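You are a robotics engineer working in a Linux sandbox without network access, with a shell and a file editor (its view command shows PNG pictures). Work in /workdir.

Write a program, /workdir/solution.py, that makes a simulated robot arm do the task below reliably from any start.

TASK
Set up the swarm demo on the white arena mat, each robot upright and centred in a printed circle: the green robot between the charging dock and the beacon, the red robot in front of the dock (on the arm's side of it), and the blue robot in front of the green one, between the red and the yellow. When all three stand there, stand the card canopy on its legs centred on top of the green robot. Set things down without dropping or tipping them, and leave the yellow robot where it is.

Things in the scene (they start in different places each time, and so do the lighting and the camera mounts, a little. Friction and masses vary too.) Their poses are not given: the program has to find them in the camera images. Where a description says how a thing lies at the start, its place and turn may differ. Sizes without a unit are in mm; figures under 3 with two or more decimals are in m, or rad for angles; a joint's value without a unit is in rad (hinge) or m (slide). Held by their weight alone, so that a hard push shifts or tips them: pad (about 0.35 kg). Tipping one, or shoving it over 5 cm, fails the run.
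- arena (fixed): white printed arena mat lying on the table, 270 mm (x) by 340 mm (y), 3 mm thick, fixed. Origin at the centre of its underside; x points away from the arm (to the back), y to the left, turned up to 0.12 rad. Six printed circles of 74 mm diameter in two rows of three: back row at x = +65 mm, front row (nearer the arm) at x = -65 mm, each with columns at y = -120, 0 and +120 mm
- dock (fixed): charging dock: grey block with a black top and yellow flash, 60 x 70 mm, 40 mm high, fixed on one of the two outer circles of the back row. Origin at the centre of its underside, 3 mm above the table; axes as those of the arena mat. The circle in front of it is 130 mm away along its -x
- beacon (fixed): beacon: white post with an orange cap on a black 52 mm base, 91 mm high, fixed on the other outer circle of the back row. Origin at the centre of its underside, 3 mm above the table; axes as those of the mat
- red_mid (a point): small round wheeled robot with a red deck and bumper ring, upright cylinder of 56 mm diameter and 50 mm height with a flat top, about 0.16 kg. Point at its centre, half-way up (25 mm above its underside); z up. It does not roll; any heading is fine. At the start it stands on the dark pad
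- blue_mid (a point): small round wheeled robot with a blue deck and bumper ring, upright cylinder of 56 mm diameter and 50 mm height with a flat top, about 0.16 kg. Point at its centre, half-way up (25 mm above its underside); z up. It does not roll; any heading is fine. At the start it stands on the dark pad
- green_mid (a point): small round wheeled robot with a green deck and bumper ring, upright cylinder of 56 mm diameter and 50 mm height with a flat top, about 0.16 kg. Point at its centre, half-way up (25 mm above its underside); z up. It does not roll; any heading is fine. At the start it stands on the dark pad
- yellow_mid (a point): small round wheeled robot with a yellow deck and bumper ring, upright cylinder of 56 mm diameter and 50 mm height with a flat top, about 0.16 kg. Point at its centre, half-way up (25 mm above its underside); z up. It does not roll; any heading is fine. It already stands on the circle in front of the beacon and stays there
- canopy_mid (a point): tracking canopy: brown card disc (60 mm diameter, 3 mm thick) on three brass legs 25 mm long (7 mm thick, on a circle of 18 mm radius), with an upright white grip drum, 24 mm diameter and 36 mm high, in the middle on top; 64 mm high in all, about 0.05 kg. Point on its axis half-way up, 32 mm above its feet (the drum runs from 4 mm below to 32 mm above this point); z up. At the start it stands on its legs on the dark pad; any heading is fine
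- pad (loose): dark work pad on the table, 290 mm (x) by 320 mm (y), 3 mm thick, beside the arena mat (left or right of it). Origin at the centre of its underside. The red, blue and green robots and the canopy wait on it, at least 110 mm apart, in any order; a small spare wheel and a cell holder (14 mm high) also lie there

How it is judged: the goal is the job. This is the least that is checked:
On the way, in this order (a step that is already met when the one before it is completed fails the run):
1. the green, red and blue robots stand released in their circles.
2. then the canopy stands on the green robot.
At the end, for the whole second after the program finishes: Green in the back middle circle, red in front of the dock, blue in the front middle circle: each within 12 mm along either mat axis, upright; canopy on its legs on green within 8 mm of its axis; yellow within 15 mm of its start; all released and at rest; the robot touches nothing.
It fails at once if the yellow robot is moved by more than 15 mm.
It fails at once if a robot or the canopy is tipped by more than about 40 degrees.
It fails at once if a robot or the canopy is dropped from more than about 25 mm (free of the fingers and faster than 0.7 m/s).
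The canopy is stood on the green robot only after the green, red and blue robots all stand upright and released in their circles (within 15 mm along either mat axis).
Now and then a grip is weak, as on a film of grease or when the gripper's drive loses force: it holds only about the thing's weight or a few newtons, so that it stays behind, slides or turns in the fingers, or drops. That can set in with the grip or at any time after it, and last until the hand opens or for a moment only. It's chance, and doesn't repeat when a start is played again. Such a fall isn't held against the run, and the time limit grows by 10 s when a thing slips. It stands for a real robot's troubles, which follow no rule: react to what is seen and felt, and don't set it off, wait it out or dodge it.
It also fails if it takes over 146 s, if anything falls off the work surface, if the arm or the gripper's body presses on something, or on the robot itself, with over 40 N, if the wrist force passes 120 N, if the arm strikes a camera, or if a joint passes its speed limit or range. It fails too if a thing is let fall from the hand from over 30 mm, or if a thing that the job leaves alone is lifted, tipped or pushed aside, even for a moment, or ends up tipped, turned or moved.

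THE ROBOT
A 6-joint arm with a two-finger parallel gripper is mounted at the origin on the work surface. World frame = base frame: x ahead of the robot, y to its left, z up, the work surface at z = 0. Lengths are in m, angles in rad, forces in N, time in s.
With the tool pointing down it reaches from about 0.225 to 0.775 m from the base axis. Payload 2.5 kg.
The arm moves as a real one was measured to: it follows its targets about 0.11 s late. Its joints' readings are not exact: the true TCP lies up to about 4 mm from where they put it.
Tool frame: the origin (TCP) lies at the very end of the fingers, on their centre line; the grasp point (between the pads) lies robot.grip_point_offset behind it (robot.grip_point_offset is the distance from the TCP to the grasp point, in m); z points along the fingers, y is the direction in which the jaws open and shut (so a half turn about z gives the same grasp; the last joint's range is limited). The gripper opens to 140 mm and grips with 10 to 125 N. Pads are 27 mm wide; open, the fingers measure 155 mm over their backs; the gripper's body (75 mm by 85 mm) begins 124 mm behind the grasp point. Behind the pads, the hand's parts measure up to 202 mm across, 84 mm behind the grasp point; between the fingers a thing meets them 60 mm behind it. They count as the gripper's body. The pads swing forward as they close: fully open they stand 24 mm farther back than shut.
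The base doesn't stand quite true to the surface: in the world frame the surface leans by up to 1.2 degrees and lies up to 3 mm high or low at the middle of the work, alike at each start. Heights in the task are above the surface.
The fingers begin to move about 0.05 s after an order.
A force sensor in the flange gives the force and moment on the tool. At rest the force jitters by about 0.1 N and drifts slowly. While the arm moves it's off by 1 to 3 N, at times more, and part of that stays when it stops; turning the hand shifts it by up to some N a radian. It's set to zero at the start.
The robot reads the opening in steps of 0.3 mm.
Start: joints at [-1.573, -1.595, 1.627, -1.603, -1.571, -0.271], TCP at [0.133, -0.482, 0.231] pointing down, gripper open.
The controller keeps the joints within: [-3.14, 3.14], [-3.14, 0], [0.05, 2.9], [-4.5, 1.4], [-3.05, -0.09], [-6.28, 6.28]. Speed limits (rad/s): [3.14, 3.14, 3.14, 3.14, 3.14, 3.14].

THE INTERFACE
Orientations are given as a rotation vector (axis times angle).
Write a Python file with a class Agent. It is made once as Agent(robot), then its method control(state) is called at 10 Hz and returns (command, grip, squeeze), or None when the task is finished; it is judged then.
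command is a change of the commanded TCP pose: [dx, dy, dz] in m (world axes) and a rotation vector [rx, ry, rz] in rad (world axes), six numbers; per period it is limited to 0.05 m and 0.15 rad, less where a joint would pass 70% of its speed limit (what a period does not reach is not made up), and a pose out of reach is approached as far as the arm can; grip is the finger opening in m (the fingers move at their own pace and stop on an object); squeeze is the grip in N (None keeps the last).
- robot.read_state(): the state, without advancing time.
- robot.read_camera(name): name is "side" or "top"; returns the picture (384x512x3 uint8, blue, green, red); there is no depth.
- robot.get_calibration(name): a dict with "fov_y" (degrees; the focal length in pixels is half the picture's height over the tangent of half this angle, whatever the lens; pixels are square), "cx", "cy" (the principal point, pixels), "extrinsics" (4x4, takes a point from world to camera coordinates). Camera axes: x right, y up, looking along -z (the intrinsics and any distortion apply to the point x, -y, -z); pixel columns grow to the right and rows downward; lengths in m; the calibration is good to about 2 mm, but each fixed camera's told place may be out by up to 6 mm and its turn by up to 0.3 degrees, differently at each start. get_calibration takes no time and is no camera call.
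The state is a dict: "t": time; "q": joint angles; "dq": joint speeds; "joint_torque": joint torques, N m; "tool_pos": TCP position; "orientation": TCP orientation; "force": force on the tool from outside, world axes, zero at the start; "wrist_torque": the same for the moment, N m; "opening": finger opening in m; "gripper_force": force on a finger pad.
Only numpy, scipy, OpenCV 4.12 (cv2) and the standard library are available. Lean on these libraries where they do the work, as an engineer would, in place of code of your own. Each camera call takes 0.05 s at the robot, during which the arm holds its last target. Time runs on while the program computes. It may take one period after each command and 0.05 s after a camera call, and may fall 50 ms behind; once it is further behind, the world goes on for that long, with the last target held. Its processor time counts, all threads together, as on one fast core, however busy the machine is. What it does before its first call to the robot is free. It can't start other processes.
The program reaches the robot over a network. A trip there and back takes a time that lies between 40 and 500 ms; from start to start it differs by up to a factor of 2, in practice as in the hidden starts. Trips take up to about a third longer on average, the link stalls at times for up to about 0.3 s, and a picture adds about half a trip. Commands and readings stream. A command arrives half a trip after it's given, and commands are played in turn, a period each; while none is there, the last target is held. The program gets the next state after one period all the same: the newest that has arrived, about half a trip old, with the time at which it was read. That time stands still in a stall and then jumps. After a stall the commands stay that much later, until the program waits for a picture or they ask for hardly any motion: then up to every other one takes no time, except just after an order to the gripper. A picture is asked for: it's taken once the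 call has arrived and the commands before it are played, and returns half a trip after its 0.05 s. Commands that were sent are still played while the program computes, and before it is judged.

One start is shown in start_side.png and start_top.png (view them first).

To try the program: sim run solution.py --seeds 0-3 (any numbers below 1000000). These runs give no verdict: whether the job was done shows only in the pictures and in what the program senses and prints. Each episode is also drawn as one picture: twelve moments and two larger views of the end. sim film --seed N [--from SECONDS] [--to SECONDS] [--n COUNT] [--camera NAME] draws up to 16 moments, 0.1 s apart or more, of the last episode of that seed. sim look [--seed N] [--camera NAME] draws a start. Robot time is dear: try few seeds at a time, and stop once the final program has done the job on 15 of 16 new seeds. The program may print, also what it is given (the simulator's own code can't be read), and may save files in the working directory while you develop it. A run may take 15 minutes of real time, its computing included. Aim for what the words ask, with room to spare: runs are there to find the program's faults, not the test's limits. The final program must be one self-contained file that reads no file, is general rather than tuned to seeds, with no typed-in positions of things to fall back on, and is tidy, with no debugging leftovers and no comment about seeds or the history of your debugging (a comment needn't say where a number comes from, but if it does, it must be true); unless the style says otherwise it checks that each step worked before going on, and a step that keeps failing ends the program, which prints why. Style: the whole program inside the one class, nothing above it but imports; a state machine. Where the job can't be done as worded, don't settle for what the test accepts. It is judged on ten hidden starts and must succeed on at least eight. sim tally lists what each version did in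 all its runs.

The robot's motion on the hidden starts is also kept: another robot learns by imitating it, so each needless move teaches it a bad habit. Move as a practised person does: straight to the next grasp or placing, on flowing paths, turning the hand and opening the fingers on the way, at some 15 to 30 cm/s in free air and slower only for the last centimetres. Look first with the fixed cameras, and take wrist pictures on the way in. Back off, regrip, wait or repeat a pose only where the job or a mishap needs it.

View /workdir/start_side.png

View /workdir/start_top.png

```bash
cd /workdir; ls -la; sim --help; sim run --help; sim look --help; sim film --help; nproc; python3 -V
```

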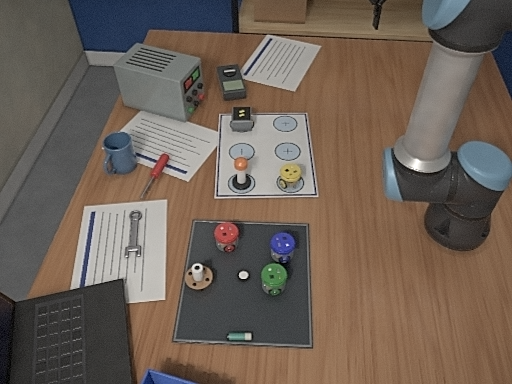

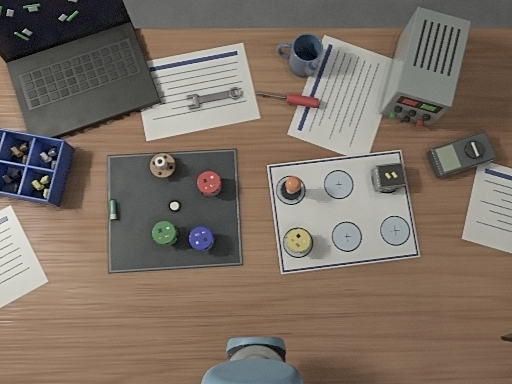

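```text
total 588
drwxr-xr-x  3 agent agent   4096 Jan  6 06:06 .
drwxr-xr-x 23 root  root    4096 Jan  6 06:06 ..
drwxr-xr-x  2 agent agent   4096 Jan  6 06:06 pics
-rw-r--r--  1 agent agent 299911 Jan  1  1970 start_side.png
-rw-r--r--  1 agent agent 286389 Jan  1  1970 start_top.png
usage: sim [-h] {run,look,film,tally} ...

positional arguments:
  {run,look,film,tally}

options:
  -h, --help            show this help message and exit
usage: sim run [-h] [--seeds SEEDS] [--film] program

positional arguments:
  program

options:
  -h, --help     show this help message and exit
  --seeds SEEDS
  --film
usage: sim look [-h] [--seed SEED] [--camera CAMERA]

options:
  -h, --help       show this help message and exit
  --seed SEED
  --camera CAMERA
usage: sim film [-h] [--seed SEED] [--from START] [--to STOP] [--n N]
                [--camera CAMERA]

options:
  -h, --help       show this help message and exit
  --seed SEED
  --from START
  --to STOP
  --n N
  --camera CAMERA
4
Python 3.13.15
```

```bash
cd /workdir; mkdir -p data; cat > grab.py <<'E'
import numpy as np, cv2, pickle, time, os
class Agent:
    def __init__(s, robot):
        s.r=robot
        print([a for a in dir(robot) if not a.startswith('_')], robot.grip_point_offset)
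    def control(s, st):
        print(st)
        d={}
        for n in ('top','side'):
            d[n]=s.r.read_camera(n); d[n+'_c']=s.r.get_calibration(n); print(d[n+'_c'], s.r.read_state()['t'])
        d['top2']=s.r.read_camera('top')
        k=len(os.listdir('/workdir/data'))
        pickle.dump(d,open(f'/workdir/data/{k}_{os.getpid()}.pkl','wb'))
        return None
E
sim run grab.py --seeds 0-1; ls data pics; sim tally
```

```text
seed 0: ran (1.82 s)
  peaks (forces smoothed over 0.04 s; joint_speed as a share of its limit): {'wrist_N': 0.05, 'joint_speed': 0.0}
  printed:
    ['IKError', 'get_calibration', 'grip_point_offset', 'read_camera', 'read_state'] 0.0188
    {'t': 0.0, 'q': array([-1.573308, -1.5945  ,  1.6272  , -1.6035  , -1.5708  , -0.271308]), 'dq': array([ 3.64962058e-04, -1.02608714e-04,  2.77660251e-04, -1.23835116e-03,
            2.05492780e-06, -4.57415085e-04]), 'joint_torque': array([ 1.05473253e-02, -2.25871628e+01, -2.37110515e+01, -2.64713633e+00,
           -9.38648523e-03,  2.58572892e-03]), 'tool_pos': array([ 0.1327884 , -0.48205362,  0.23119886]), 'orientation': array([ 2.49906442e+00, -1.90374607e+00, -1.11366966e-06]), 'force': array([0., 0., 0.]), 'wrist_torque': array([-4.73592192e-05, -6.66359344e-04,  4.03087697e-04]), 'gripper_force': 0.0, 'opening': 0.140007}
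    {'fov_y': 43.036371120494, 'cx': 261.8409413640846, 'cy': 199.56246332252482, 'extrinsics': array([[-0.00732366, -0.99994574,  0.00740782, -0.00924273],
           [ 0.98489332, -0.00593134,  0.17306057, -0.51101136],
           [-0.17300724,  0.00856335,  0.98488333, -1.10355167],
           [ 0.        ,  0.        ,  0.        ,  1.        ]])} 0.1333
    {'fov_y': 44.36233649859519, 'cx': 255.81756785512218, 'cy': 193.29023114743376, 'extrinsics': array([[-0.98935835, -0.14505651,  0.01134334,  0.50278493],
           [ 0.11446727, -0.72785276,  0.67611212, -0.09904935],
           [-0.08981819,  0.67021561,  0.73671143, -1.12436165],
           [ 0.        ,  0.        ,  0.        ,  1.        ]])} 0.3083
seed 1: ran (1.71 s)
  peaks (forces smoothed over 0.04 s; joint_speed as a share of its limit): {'wrist_N': 0.05, 'joint_speed': 0.0}
  printed:
    ['IKError', 'get_calibration', 'grip_point_offset', 'read_camera', 'read_state'] 0.0188
    {'t': 0.0, 'q': array([-1.573296, -1.5945  ,  1.6272  , -1.6035  , -1.5708  , -0.271296]), 'dq': array([-4.56804991e-05,  1.86865650e-04,  3.65243229e-04, -1.01592176e-03,
            1.14474498e-03,  6.07215199e-05]), 'joint_torque': array([ 1.19718230e-02, -2.25957768e+01, -2.37078003e+01, -2.64616079e+00,
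           -2.12756240e-03,  6.07535850e-03]), 'tool_pos': array([ 0.13279418, -0.48205203,  0.23119886]), 'orientation': array([ 2.49906442e+00, -1.90374607e+00, -1.11357266e-06]), 'force': array([0., 0., 0.]), 'wrist_torque': array([0.00772348, 0.00514869, 0.00291029]), 'gripper_force': 0.0, 'opening': 0.140007}
    {'fov_y': 43.036371120494, 'cx': 261.8409413640846, 'cy': 199.56246332252482, 'extrinsics': array([[-0.01986883, -0.99980181,  0.00125308,  0.01222342],
           [ 0.98320651, -0.01931159,  0.18147181, -0.50670744],
           [-0.18141164,  0.00483767,  0.98339535, -1.12301374],
           [ 0.        ,  0.        ,  0.        ,  1.        ]])} 0.1083
    {'fov_y': 44.36233649859519, 'cx': 255.81756785512218, 'cy': 193.29023114743376, 'extrinsics': array([[-0.99385002, -0.10933181, -0.01756942,  0.50472704],
           [ 0.06931155, -0.73793445,  0.6713037 , -0.06770768],
           [-0.08635993,  0.66595744,  0.74097413, -1.1466125 ],
           [ 0.        ,  0.        ,  0.        ,  1.        ]])} 0.2417
2 run
data:
0_882.pkl
1_881.pkl

pics:
version 1, grab.py: 2 runs, on seeds 0-1; peak wrist force 0 N, highest fall 0 mm, largest shift of a thing to be left alone 0 mm
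The program as it stands hasn't run.
```

```bash
cd /workdir; sed -i 's/print(st)/pass/; s/print(d\[n+._c.\], s.r.read_state()\[.t.\])/pass/; /print(\[a/d' grab.py; sim run grab.py --seeds 2-11 | grep -v peaks; ls data pics; cat > mont.py <<'E'
import pickle,glob,cv2,numpy as np
fs=sorted(glob.glob('data/*.pkl'),key=lambda f:int(f[5:].split('_')[0]))
for n in ('top','side'):
    ims=[pickle.load(open(f,'rb'))[n] for f in fs][:12]
    cv2.imwrite(f'm_{n}.png',np.vstack([np.hstack(ims[i:i+3]) for i in range(0,12,3)]))
E
python3 mont.py
```

View /workdir/m_top.png

View /workdir/m_side.png

```text
seed 2: ran (1.77 s)
seed 3: ran (1.86 s)
seed 4: ran (1.73 s)
seed 5: ran (1.92 s)
seed 6: ran (1.72 s)
seed 7: ran (1.84 s)
seed 8: ran (1.83 s)
seed 9: ran (1.71 s)
seed 10: ran (1.71 s)
seed 11: ran (1.71 s)
10 run
data:
0_882.pkl
10_2239.pkl
11_2242.pkl
1_881.pkl
2_1177.pkl
3_1174.pkl
4_1180.pkl
5_1176.pkl
6_1707.pkl
7_1713.pkl
8_1710.pkl
9_1716.pkl

pics:
```

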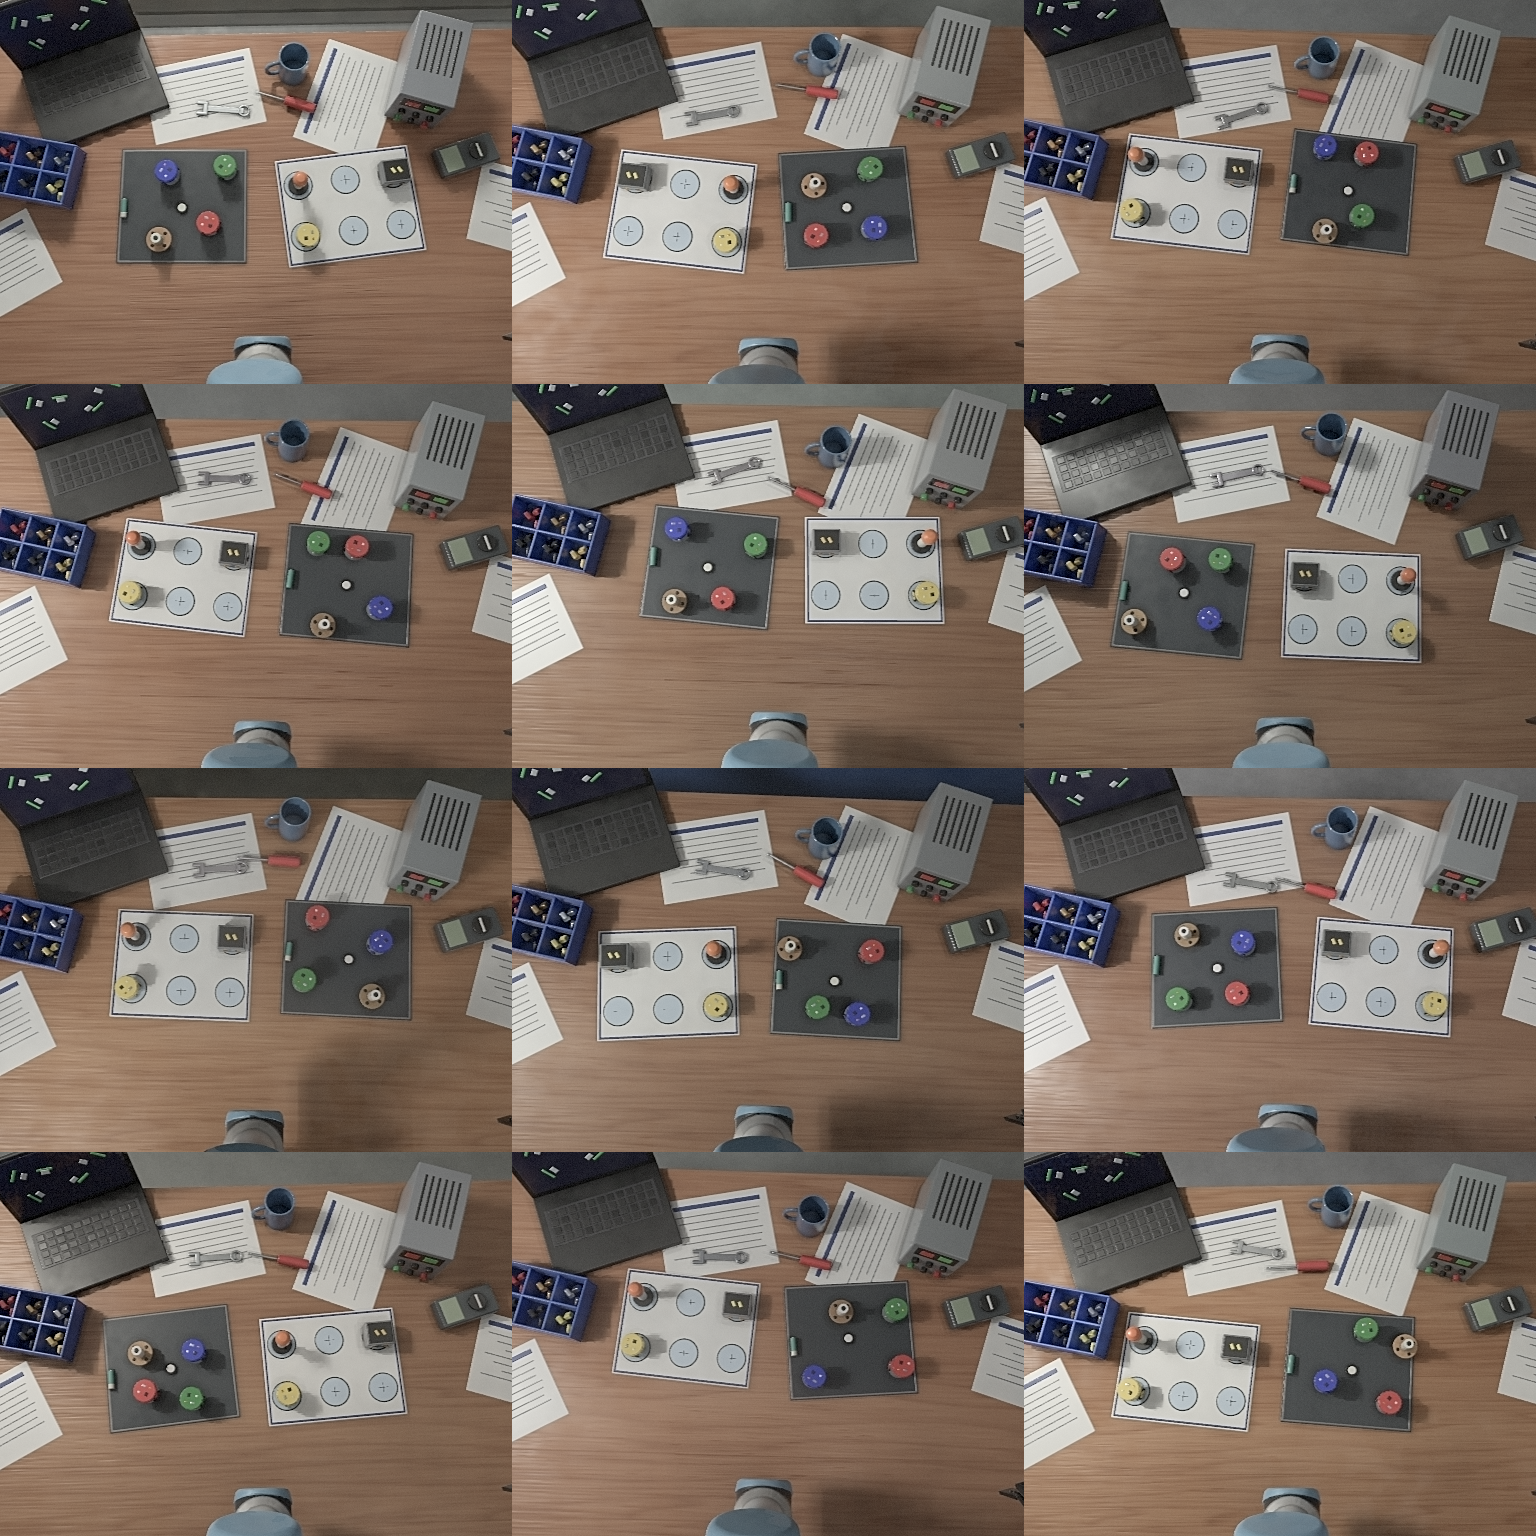

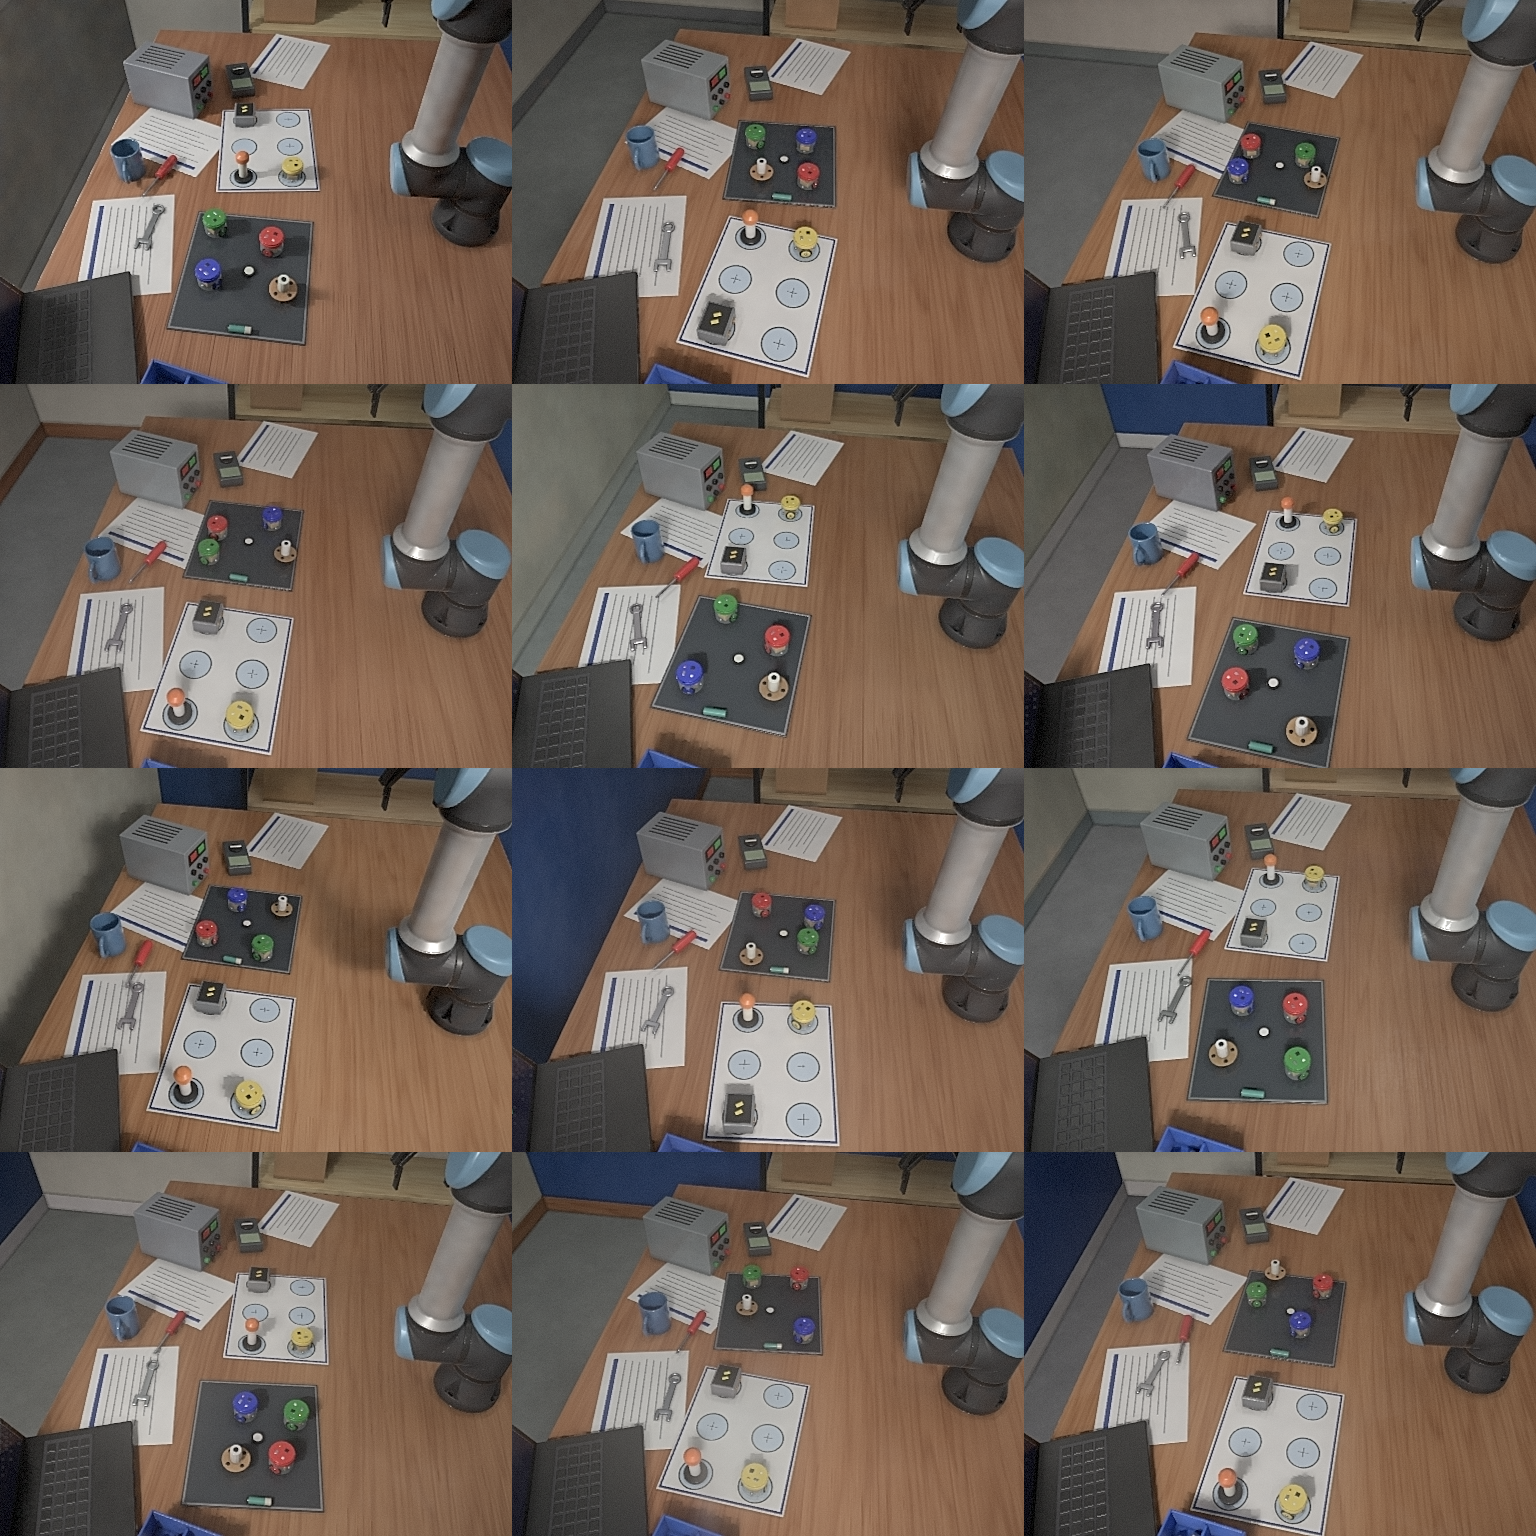

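```bash
cd /workdir; cat > z.py <<'E'
import pickle,glob,cv2,numpy as np
fs=sorted(glob.glob('data/*.pkl'),key=lambda f:int(f[5:].split('_')[0]))
d=pickle.load(open(fs[0],'rb'));e=pickle.load(open(fs[6],'rb'))
cv2.imwrite('z1.png',np.vstack([cv2.resize(x['top'][125:275,95:435],None,fx=5,fy=5,interpolation=cv2.INTER_CUBIC) for x in (d,e)]))
cv2.imwrite('z2.png',np.hstack([cv2.resize(x['side'][90:370,140:330],None,fx=5,fy=5,interpolation=cv2.INTER_CUBIC) for x in (d,e)]))
for f in fs:
    d=pickle.load(open(f,'rb'))
    print([np.linalg.inv(d[n]['extrinsics'])[:3,3].round(3) for n in ('top_c','side_c')], np.std(d['top'].astype(float)-d['top2']), d['top_c']['fov_y'],d['top_c']['cx'])
E
python3 z.py
```

View /workdir/z1.png

View /workdir/z2.png

```text
[array([0.295, 0.008, 1.196]), array([0.407, 0.769, 0.904])] 3.151455357570278 43.036371120494 261.8409413640846
[array([ 0.312, -0.003,  1.175]), array([0.408, 0.754, 0.89 ])] 2.890430110415723 43.036371120494 261.8409413640846
[array([0.306, 0.025, 1.202]), array([0.403, 0.773, 0.926])] 3.1330030938564186 43.036371120494 261.8409413640846
[array([ 0.296, -0.005,  1.2  ]), array([0.423, 0.742, 0.919])] 2.959193116499705 43.036371120494 261.8409413640846
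[array([0.319, 0.008, 1.203]), array([0.387, 0.778, 0.89 ])] 2.8647573233952297 43.036371120494 261.8409413640846
[array([0.305, 0.02 , 1.187]), array([0.39 , 0.766, 0.909])] 3.2875099857174797 43.036371120494 261.8409413640846
[array([ 0.332, -0.006,  1.19 ]), array([0.408, 0.755, 0.903])] 3.1572042338987822 43.036371120494 261.8409413640846
[array([0.327, 0.016, 1.192]), array([0.422, 0.756, 0.928])] 3.2724564609566853 43.036371120494 261.8409413640846
[array([ 0.292, -0.002,  1.18 ]), array([0.389, 0.75 , 0.91 ])] 2.896272529942849 43.036371120494 261.8409413640846
[array([0.305, 0.007, 1.201]), array([0.421, 0.771, 0.912])] 3.1555650338082124 43.036371120494 261.8409413640846
[array([ 0.331, -0.002,  1.207]), array([0.425, 0.773, 0.929])] 3.065188085616675 43.036371120494 261.8409413640846
[array([ 0.302, -0.   ,  1.207]), array([0.414, 0.753, 0.932])] 2.9974587273744904 43.036371120494 261.8409413640846
```

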